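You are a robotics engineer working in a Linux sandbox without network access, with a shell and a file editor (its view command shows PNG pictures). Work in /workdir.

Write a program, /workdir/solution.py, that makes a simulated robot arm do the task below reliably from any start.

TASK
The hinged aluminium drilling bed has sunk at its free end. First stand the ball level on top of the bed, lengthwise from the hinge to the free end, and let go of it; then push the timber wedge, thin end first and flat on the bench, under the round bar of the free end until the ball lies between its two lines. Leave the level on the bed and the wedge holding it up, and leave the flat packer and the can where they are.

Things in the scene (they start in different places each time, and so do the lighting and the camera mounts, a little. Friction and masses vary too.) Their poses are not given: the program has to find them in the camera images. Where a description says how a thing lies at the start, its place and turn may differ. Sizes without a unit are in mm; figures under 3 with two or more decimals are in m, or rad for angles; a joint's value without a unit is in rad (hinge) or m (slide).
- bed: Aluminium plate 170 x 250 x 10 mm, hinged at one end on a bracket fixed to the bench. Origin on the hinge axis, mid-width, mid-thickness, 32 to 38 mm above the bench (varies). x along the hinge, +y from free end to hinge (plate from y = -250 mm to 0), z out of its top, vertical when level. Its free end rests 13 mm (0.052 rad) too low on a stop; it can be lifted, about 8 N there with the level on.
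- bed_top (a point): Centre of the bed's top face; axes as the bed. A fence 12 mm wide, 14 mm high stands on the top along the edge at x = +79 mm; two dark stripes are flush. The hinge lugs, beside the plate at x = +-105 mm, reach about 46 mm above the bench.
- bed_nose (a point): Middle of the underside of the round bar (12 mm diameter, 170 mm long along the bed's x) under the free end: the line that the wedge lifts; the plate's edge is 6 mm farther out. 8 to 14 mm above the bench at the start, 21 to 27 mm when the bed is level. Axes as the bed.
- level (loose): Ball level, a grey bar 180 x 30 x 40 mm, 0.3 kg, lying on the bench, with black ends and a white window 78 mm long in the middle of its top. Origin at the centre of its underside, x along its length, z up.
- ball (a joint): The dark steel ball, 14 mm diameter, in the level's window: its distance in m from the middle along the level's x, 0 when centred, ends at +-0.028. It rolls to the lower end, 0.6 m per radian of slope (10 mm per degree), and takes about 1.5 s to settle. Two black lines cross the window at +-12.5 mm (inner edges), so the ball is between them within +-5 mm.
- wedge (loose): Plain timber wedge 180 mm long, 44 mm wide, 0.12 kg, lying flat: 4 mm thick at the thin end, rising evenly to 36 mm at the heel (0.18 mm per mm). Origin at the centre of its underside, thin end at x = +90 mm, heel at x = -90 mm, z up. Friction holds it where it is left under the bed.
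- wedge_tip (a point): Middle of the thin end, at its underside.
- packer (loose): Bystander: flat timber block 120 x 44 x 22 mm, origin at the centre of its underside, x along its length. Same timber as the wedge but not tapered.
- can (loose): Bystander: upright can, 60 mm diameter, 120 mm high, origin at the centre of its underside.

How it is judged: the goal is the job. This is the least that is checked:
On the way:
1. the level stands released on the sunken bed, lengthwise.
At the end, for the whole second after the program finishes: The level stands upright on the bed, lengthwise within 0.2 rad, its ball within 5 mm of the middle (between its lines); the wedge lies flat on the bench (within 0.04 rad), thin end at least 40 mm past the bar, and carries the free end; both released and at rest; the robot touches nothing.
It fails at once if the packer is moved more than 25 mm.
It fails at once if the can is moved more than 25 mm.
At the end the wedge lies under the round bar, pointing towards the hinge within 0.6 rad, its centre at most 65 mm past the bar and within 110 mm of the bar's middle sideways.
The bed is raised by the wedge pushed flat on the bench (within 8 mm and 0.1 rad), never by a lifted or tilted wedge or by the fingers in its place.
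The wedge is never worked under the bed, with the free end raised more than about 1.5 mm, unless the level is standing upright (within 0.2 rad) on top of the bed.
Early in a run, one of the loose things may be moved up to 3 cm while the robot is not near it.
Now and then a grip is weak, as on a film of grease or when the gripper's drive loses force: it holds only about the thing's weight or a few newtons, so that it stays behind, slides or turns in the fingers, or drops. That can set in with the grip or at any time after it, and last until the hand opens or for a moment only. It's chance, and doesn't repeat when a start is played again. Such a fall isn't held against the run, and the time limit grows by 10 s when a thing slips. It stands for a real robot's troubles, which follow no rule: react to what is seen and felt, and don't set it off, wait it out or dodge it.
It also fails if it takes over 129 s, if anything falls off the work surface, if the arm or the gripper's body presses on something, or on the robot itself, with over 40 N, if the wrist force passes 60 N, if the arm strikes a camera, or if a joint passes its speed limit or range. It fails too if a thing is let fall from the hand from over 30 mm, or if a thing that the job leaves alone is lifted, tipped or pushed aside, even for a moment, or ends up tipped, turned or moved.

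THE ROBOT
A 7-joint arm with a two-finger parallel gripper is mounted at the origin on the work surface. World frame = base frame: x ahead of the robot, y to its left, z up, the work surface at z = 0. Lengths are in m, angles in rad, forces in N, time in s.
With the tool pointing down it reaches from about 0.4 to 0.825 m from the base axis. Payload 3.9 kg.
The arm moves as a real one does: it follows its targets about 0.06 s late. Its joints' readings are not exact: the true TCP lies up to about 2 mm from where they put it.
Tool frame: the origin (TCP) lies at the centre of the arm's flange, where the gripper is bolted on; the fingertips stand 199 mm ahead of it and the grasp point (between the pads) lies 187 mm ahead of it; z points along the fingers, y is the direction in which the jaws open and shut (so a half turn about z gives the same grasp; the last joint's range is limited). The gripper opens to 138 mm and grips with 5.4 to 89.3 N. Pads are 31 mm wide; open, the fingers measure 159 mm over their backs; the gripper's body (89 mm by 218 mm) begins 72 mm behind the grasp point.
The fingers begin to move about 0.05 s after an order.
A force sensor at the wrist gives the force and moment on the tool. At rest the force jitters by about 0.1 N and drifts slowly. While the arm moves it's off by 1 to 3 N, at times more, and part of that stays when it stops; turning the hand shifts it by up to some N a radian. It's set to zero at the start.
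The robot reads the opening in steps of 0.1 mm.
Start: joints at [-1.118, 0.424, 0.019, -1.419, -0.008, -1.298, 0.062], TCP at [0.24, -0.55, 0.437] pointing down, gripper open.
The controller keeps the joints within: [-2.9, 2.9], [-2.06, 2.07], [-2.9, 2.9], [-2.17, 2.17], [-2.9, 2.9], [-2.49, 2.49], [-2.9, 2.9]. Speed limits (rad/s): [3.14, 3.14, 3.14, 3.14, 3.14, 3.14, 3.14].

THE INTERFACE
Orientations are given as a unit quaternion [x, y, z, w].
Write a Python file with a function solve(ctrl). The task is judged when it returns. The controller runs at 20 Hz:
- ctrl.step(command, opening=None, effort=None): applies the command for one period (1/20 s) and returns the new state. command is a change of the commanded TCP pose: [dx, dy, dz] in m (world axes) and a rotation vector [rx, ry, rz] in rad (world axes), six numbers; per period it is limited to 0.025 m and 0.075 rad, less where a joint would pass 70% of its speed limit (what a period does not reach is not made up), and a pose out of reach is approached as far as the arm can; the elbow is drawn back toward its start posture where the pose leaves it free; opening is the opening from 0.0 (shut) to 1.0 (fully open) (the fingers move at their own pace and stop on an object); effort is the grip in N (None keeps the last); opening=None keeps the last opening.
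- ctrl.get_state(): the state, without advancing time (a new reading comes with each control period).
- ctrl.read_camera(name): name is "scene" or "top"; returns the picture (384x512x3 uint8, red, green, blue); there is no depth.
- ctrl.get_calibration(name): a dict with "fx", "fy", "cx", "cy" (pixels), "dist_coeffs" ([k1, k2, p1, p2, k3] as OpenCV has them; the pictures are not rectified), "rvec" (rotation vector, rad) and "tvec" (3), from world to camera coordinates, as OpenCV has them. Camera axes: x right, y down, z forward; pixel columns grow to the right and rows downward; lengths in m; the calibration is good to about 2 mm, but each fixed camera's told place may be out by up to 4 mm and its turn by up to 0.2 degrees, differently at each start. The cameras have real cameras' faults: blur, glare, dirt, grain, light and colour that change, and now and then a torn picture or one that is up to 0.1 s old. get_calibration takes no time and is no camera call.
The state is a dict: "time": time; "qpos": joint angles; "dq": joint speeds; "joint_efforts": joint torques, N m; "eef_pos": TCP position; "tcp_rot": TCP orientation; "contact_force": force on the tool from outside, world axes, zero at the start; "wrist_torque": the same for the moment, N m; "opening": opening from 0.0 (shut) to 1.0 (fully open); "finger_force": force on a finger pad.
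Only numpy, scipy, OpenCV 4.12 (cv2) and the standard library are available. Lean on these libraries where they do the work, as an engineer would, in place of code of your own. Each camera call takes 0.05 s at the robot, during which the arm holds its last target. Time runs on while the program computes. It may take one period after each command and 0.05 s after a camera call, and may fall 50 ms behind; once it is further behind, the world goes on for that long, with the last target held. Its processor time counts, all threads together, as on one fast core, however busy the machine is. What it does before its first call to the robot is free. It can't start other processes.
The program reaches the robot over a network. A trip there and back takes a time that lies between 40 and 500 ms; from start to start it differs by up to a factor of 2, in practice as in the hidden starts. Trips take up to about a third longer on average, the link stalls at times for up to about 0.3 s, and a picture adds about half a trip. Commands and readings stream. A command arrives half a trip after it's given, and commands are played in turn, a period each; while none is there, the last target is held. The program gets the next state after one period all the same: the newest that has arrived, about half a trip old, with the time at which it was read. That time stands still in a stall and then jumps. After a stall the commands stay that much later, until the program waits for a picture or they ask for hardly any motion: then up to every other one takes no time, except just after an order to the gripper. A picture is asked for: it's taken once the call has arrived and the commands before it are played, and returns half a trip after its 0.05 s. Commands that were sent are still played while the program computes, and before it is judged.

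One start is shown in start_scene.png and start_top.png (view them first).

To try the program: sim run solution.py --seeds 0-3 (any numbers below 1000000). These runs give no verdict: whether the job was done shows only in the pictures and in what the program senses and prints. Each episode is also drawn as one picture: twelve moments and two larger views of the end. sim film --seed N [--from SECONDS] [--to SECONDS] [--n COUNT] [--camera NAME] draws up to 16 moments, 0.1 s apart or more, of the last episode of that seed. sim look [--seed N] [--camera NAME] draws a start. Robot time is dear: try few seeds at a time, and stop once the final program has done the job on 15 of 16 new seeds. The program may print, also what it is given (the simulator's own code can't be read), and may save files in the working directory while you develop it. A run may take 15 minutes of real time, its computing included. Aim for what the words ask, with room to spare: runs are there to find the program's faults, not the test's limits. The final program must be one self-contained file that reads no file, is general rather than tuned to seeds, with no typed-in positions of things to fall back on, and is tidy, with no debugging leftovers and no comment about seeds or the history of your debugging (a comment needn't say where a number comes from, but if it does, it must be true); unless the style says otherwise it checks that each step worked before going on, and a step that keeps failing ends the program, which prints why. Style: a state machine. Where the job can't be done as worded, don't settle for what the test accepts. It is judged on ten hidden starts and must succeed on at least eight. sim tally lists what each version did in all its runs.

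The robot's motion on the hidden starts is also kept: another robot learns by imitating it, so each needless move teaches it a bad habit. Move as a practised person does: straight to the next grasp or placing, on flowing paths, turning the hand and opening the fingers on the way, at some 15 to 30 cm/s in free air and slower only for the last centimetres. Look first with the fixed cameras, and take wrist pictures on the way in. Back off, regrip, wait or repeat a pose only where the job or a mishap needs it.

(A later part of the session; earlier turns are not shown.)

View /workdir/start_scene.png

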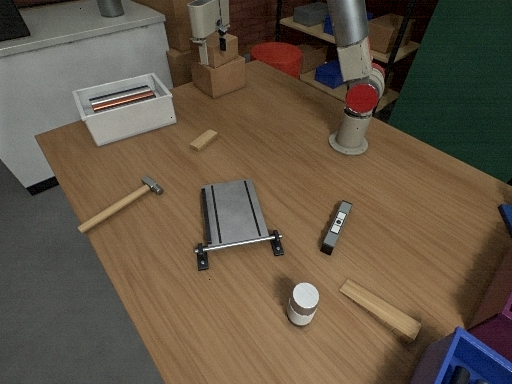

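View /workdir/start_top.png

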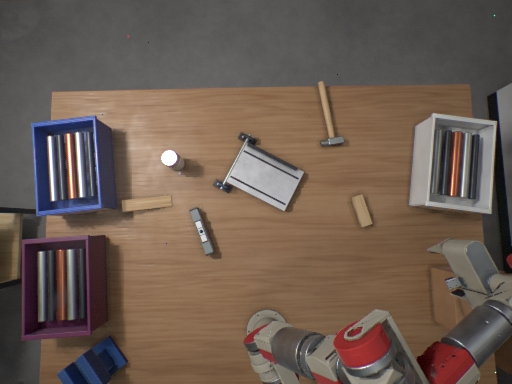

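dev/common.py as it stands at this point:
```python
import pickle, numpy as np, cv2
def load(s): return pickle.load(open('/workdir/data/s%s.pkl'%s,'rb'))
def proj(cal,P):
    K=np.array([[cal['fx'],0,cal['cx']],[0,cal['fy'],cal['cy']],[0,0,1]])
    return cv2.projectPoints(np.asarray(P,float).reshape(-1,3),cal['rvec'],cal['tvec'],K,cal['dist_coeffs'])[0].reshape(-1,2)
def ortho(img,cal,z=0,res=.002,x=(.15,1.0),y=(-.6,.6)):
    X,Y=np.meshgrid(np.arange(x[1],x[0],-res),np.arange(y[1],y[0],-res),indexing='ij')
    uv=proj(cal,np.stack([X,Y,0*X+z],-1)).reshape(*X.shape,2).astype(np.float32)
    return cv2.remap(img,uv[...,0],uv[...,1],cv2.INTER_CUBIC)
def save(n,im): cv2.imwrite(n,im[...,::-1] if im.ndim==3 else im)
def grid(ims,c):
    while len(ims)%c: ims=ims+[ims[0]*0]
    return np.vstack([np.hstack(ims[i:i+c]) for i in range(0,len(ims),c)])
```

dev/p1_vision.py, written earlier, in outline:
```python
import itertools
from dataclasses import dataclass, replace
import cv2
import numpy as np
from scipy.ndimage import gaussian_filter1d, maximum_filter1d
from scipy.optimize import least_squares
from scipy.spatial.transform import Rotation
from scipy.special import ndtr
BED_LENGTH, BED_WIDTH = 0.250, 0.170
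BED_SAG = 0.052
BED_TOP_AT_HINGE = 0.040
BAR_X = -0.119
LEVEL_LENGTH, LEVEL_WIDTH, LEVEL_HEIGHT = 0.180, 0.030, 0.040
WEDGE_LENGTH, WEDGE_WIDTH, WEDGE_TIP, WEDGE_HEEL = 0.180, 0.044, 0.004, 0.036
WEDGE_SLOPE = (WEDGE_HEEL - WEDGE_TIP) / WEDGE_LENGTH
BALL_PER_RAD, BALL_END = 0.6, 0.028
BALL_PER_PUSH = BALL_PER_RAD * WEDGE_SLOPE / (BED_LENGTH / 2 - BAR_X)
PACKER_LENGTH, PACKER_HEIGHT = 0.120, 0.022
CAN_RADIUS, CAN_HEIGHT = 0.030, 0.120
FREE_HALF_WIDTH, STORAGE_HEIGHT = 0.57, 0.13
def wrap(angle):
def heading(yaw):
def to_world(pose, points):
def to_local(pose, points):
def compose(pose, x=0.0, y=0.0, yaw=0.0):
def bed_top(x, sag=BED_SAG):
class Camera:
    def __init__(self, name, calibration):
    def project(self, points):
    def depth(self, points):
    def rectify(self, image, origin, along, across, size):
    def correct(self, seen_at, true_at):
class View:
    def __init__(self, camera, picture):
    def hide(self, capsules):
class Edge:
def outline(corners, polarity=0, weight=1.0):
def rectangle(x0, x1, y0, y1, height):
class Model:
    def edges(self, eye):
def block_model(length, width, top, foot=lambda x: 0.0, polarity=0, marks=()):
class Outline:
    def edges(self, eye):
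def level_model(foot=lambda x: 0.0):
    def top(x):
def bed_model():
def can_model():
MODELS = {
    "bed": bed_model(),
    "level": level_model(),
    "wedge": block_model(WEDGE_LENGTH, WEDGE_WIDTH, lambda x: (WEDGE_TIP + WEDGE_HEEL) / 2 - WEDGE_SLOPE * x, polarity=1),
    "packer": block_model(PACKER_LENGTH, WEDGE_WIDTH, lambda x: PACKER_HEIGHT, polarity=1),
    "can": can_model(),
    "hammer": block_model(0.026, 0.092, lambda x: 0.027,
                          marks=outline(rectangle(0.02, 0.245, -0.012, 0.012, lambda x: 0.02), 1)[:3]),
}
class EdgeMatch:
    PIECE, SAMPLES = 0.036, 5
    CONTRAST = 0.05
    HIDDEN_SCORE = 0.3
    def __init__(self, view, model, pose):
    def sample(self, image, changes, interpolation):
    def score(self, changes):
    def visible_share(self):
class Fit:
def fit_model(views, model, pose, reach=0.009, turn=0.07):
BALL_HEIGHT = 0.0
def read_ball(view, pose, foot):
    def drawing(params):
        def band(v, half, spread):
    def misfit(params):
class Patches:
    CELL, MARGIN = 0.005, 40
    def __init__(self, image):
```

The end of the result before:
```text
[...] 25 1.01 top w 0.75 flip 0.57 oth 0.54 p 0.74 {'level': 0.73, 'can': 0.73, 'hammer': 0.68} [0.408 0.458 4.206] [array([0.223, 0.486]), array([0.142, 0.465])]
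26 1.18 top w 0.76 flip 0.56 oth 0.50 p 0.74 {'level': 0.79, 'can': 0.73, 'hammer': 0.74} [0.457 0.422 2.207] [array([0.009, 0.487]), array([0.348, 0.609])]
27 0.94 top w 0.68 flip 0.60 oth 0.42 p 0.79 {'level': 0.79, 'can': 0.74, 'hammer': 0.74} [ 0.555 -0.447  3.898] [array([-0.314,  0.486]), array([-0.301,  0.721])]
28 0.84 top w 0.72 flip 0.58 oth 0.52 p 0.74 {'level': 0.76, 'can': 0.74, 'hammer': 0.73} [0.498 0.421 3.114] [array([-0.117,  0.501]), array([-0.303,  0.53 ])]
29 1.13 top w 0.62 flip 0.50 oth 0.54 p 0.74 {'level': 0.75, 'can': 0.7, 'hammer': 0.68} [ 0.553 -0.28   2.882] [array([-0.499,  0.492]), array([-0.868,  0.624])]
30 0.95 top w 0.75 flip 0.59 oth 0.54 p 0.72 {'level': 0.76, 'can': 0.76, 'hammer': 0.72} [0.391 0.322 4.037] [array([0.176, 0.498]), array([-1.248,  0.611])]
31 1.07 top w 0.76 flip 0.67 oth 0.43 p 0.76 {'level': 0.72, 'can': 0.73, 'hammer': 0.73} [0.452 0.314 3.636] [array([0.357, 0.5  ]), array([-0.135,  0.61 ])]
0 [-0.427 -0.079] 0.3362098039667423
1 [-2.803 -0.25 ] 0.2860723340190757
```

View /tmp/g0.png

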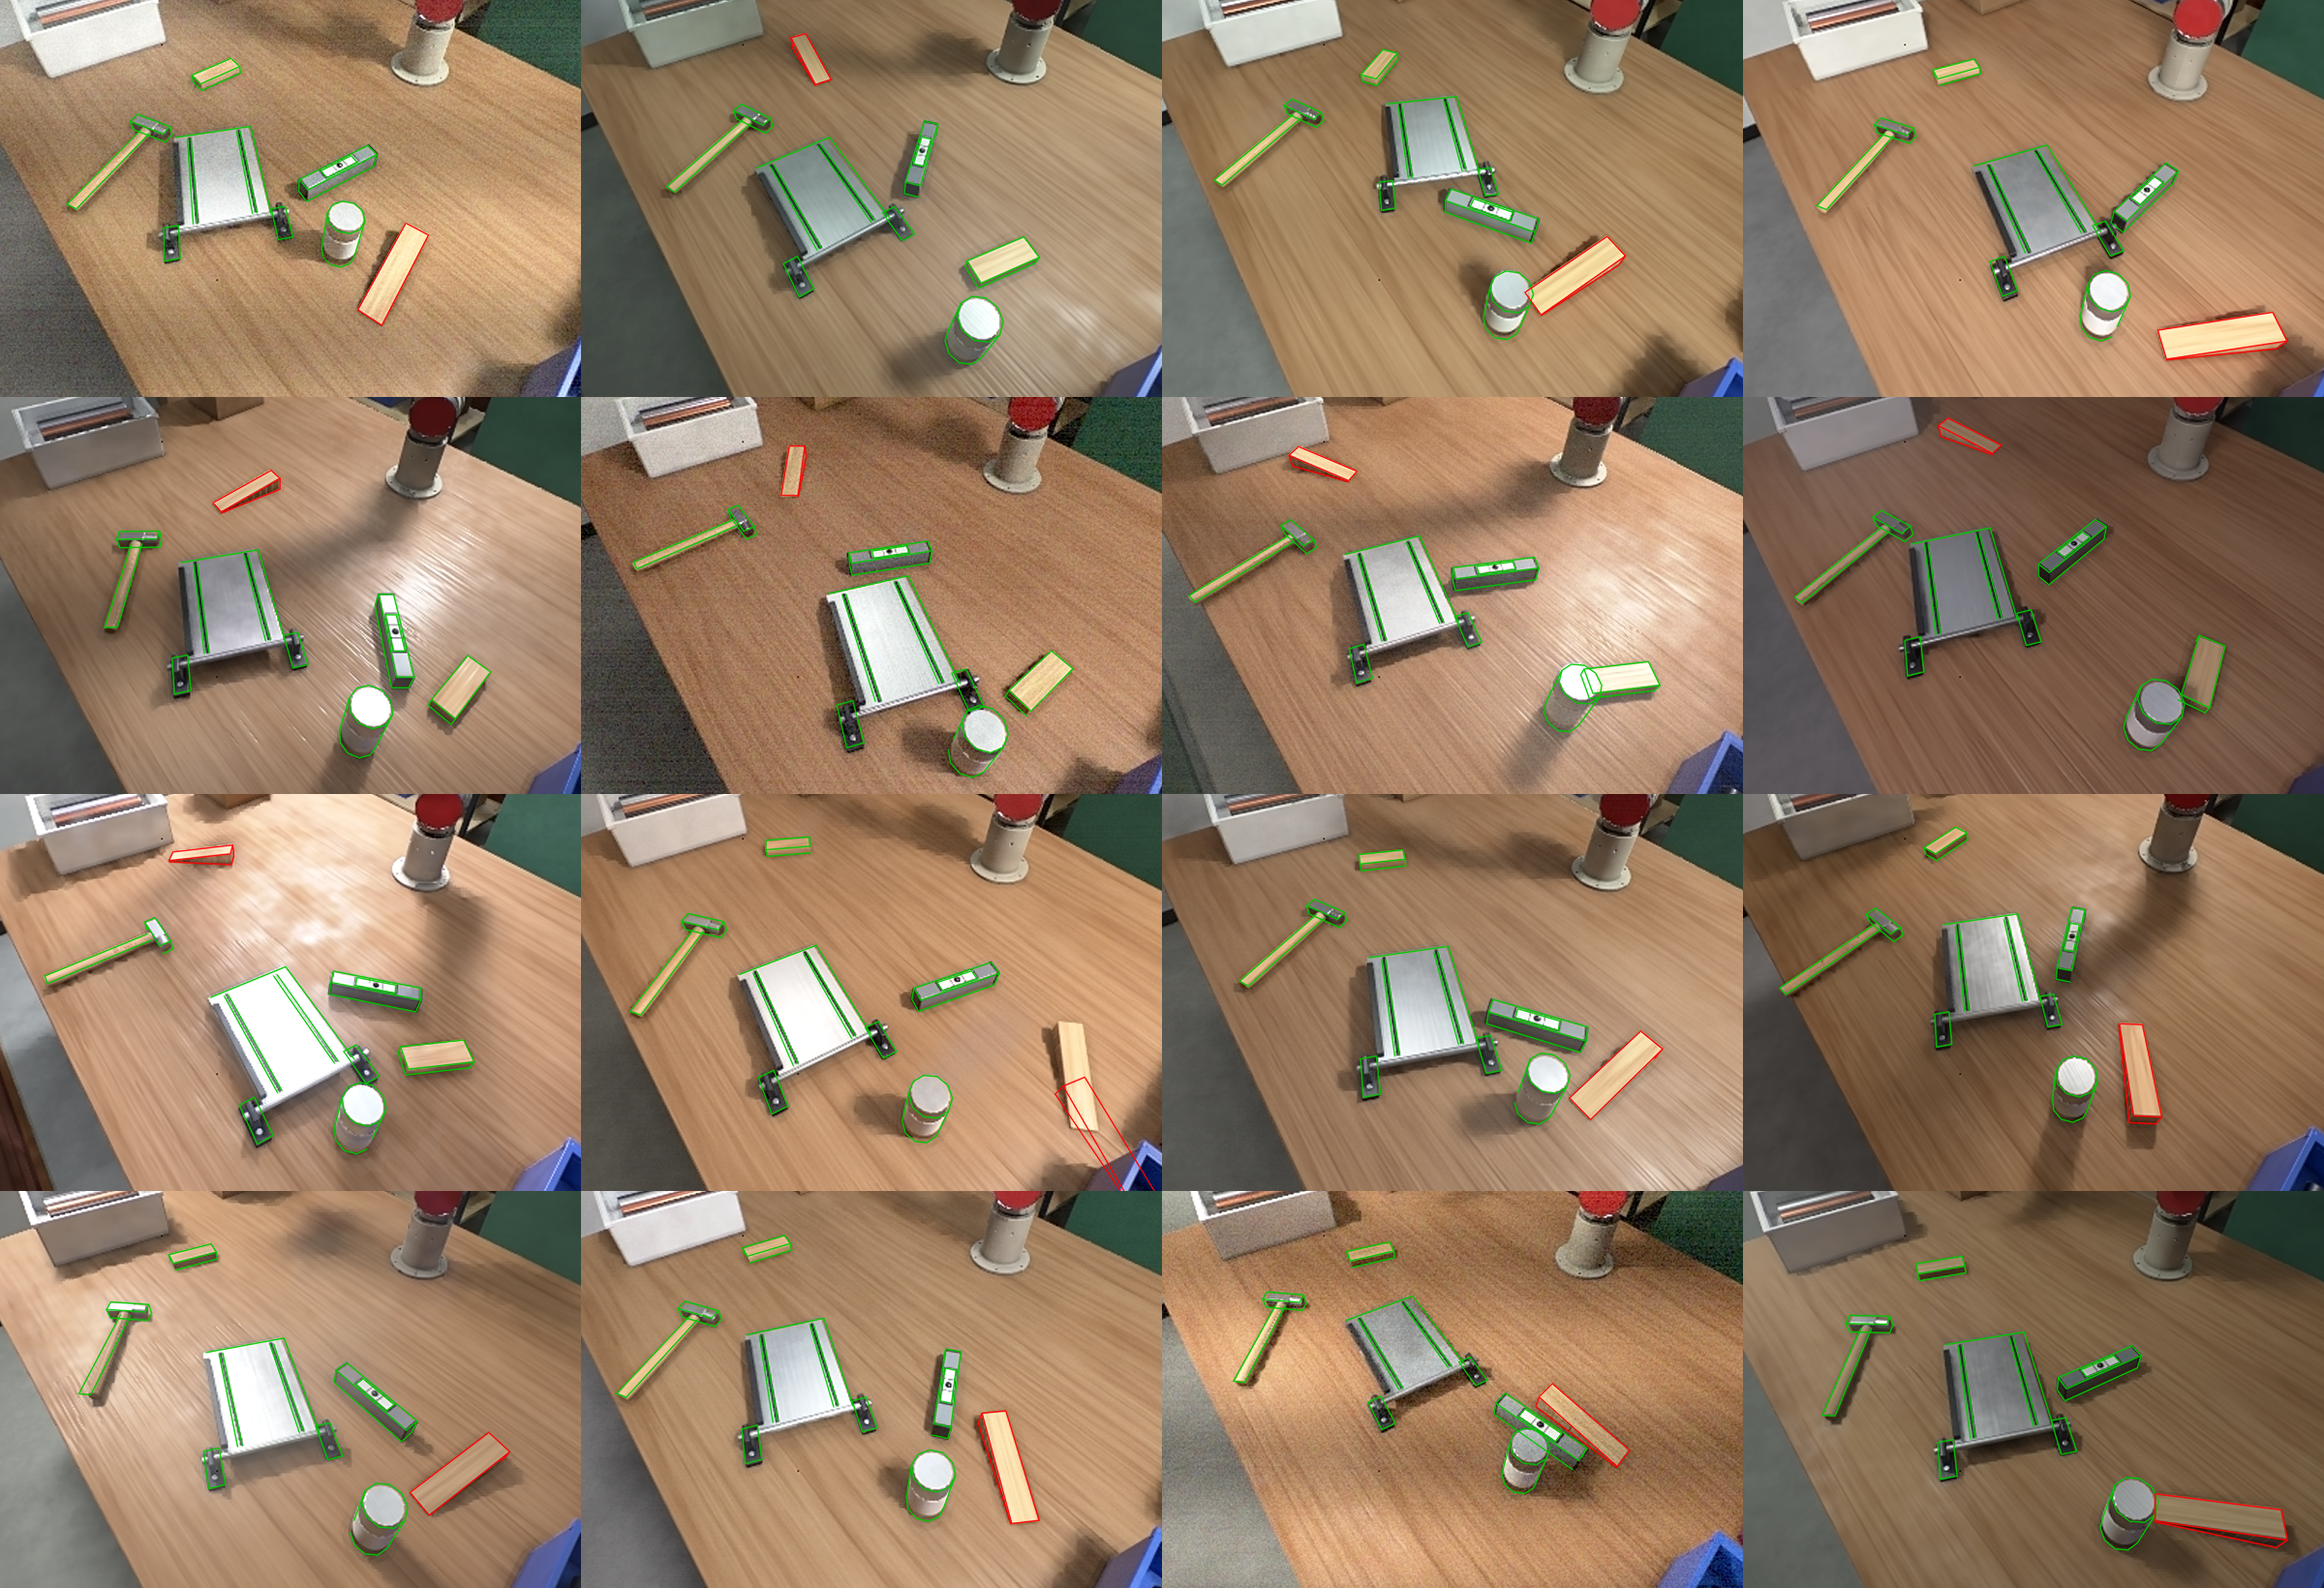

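```bash
cd /workdir/dev; cat > t4.py <<'E'
from common import *
from p1_vision import *
log,pics,cal=pickle.load(open('../data/probe.pkl','rb'))
ims=[]
for i,k in ((0,0),(1,0),(2,0),(3,0),(4,0),(1,1)):
    cam=Camera('x',cal[('scene','top')[k]]); s=pics[i][2]; R=Rotation.from_quat(s['tcp_rot'])
    c=cam.project(s['eef_pos']+R.apply([0,0,.11])); h=int(cam.matrix[0,0]*.16/cam.depth(s['eef_pos'])); K=360/h
    o=c.round()-h
    im=cv2.warpAffine(pics[i][k],np.array([[K,0,-o[0]*K],[0,K,-o[1]*K]]),(720,720),flags=cv2.INTER_CUBIC)
    def box(x0,x1,y0,y1,z0,z1,col):
        P=np.array(list(itertools.product((x0,x1),(y0,y1),(z0,z1)))); q=((cam.project(s['eef_pos']+R.apply(P))-o)*K).astype(int)
        for a in range(8):
            for b in(1,2,4):
                if not a&b: cv2.line(im,tuple(q[a]),tuple(q[a|b]),col,1,cv2.LINE_AA)
    box(-.0445,.0445,-.109,.109,.04,.115,(0,255,0)); w=s['opening']*.069
    for g in(1,-1): box(-.0155,.0155,g*w,g*(w+.0105),.115,.199,(255,0,0))
    box(-.07,-.04,-.016,.016,.07,.11,(0,255,255))
    ims.append(im)
save('/tmp/z.png',grid(ims,3))
E
python3 t4.py
```

View /tmp/z.png

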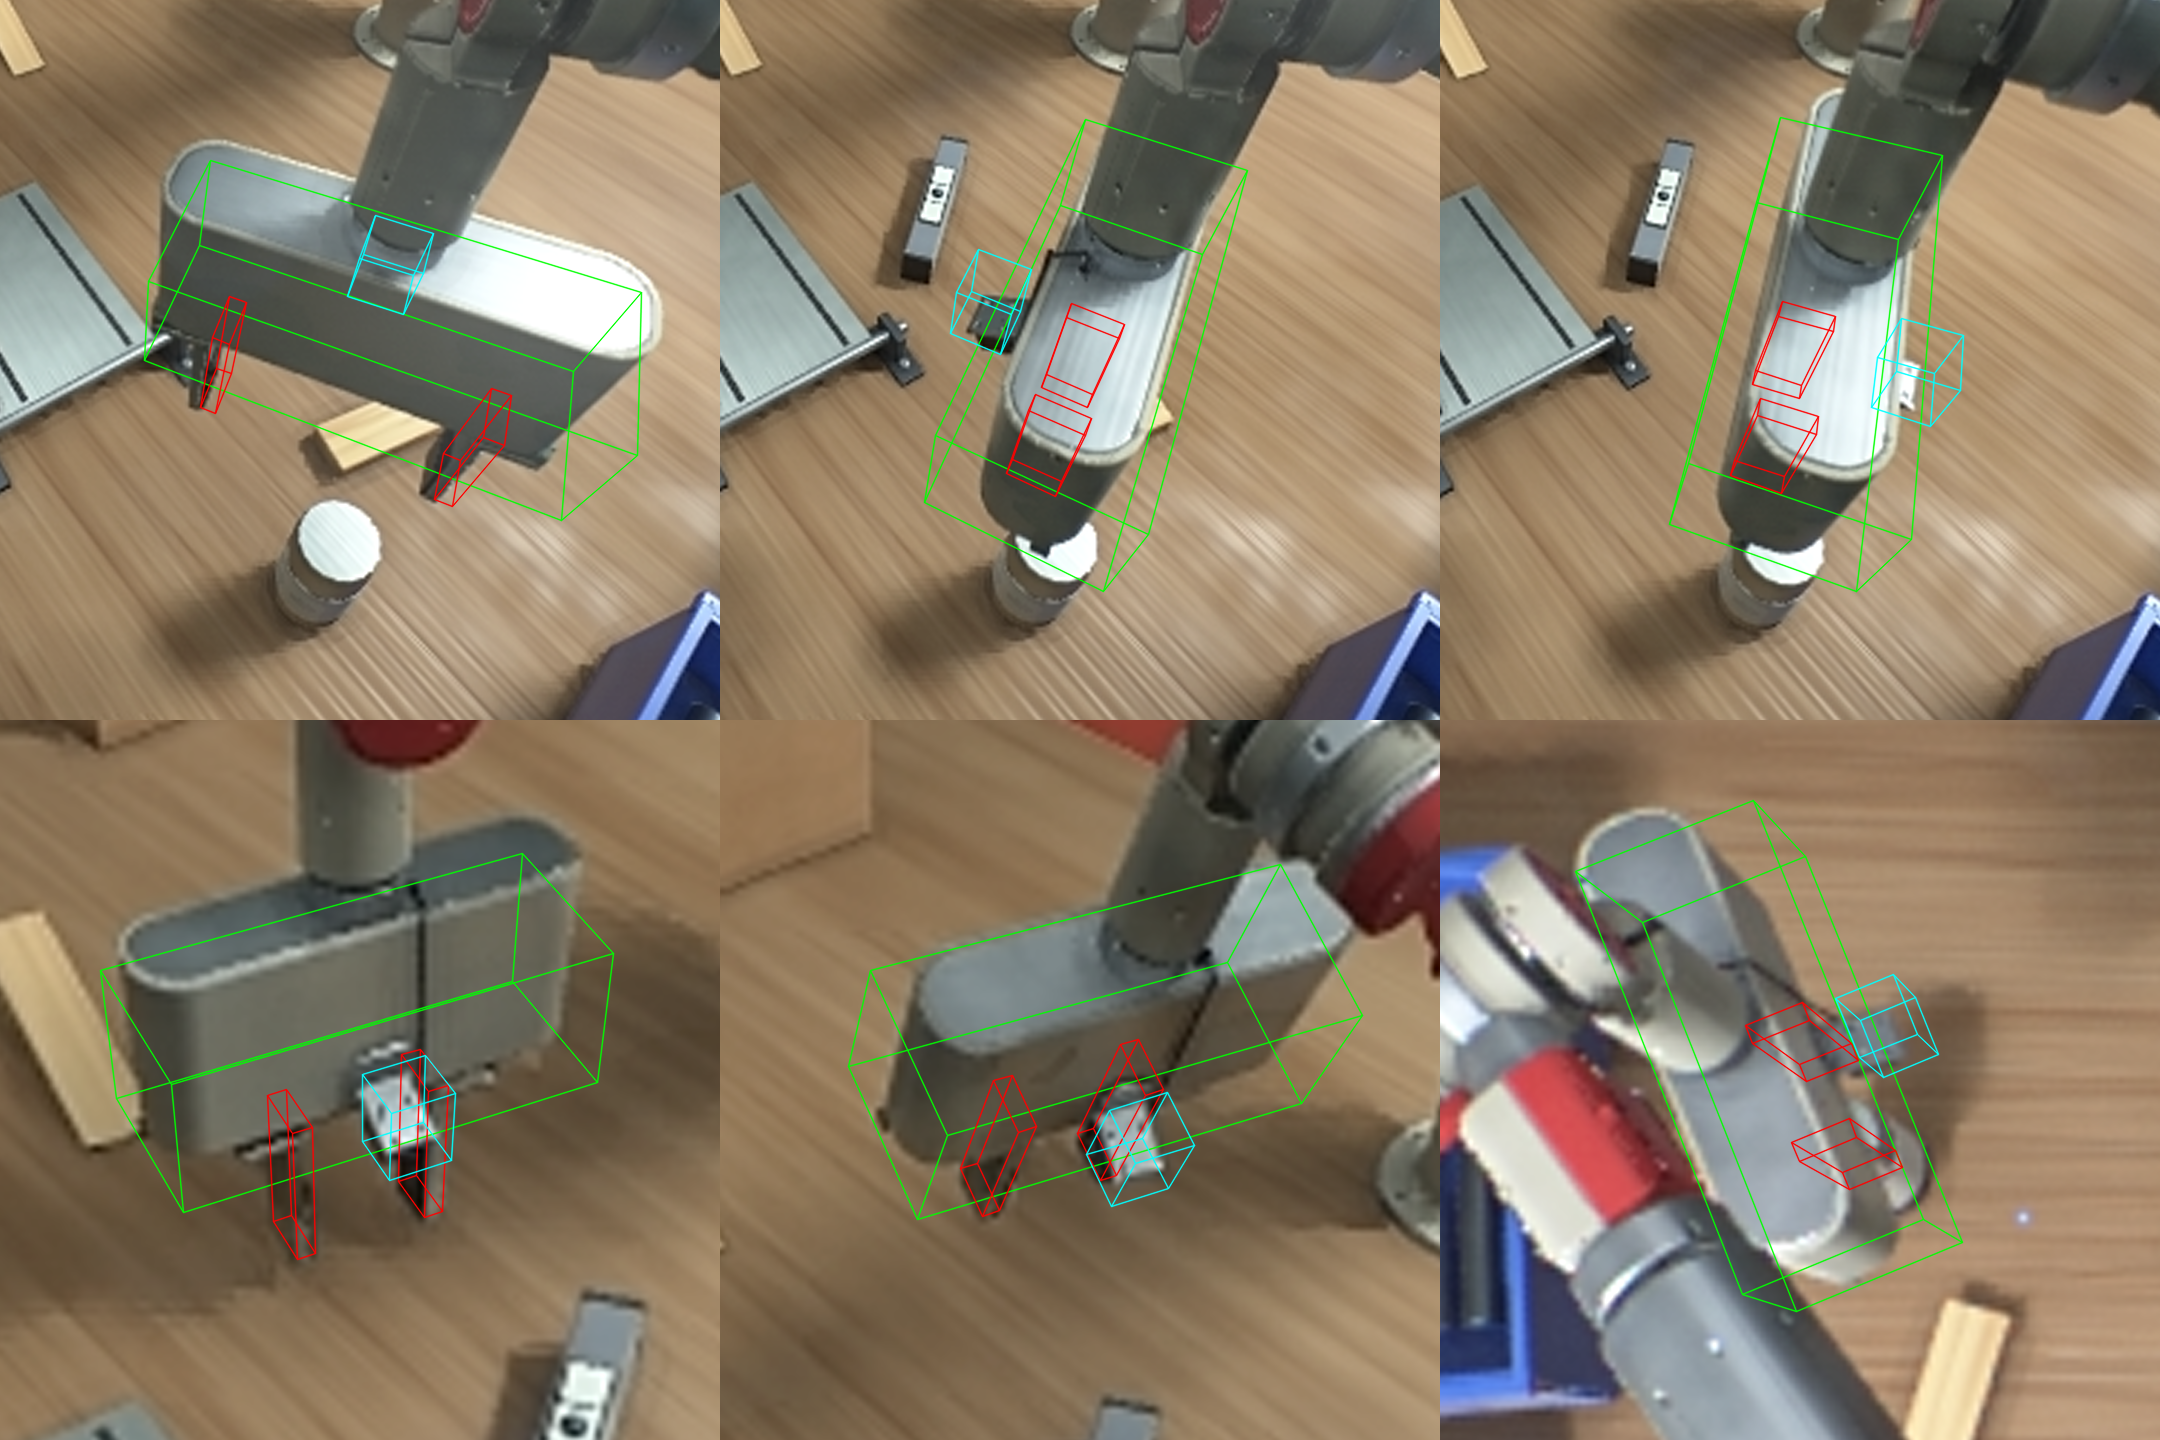

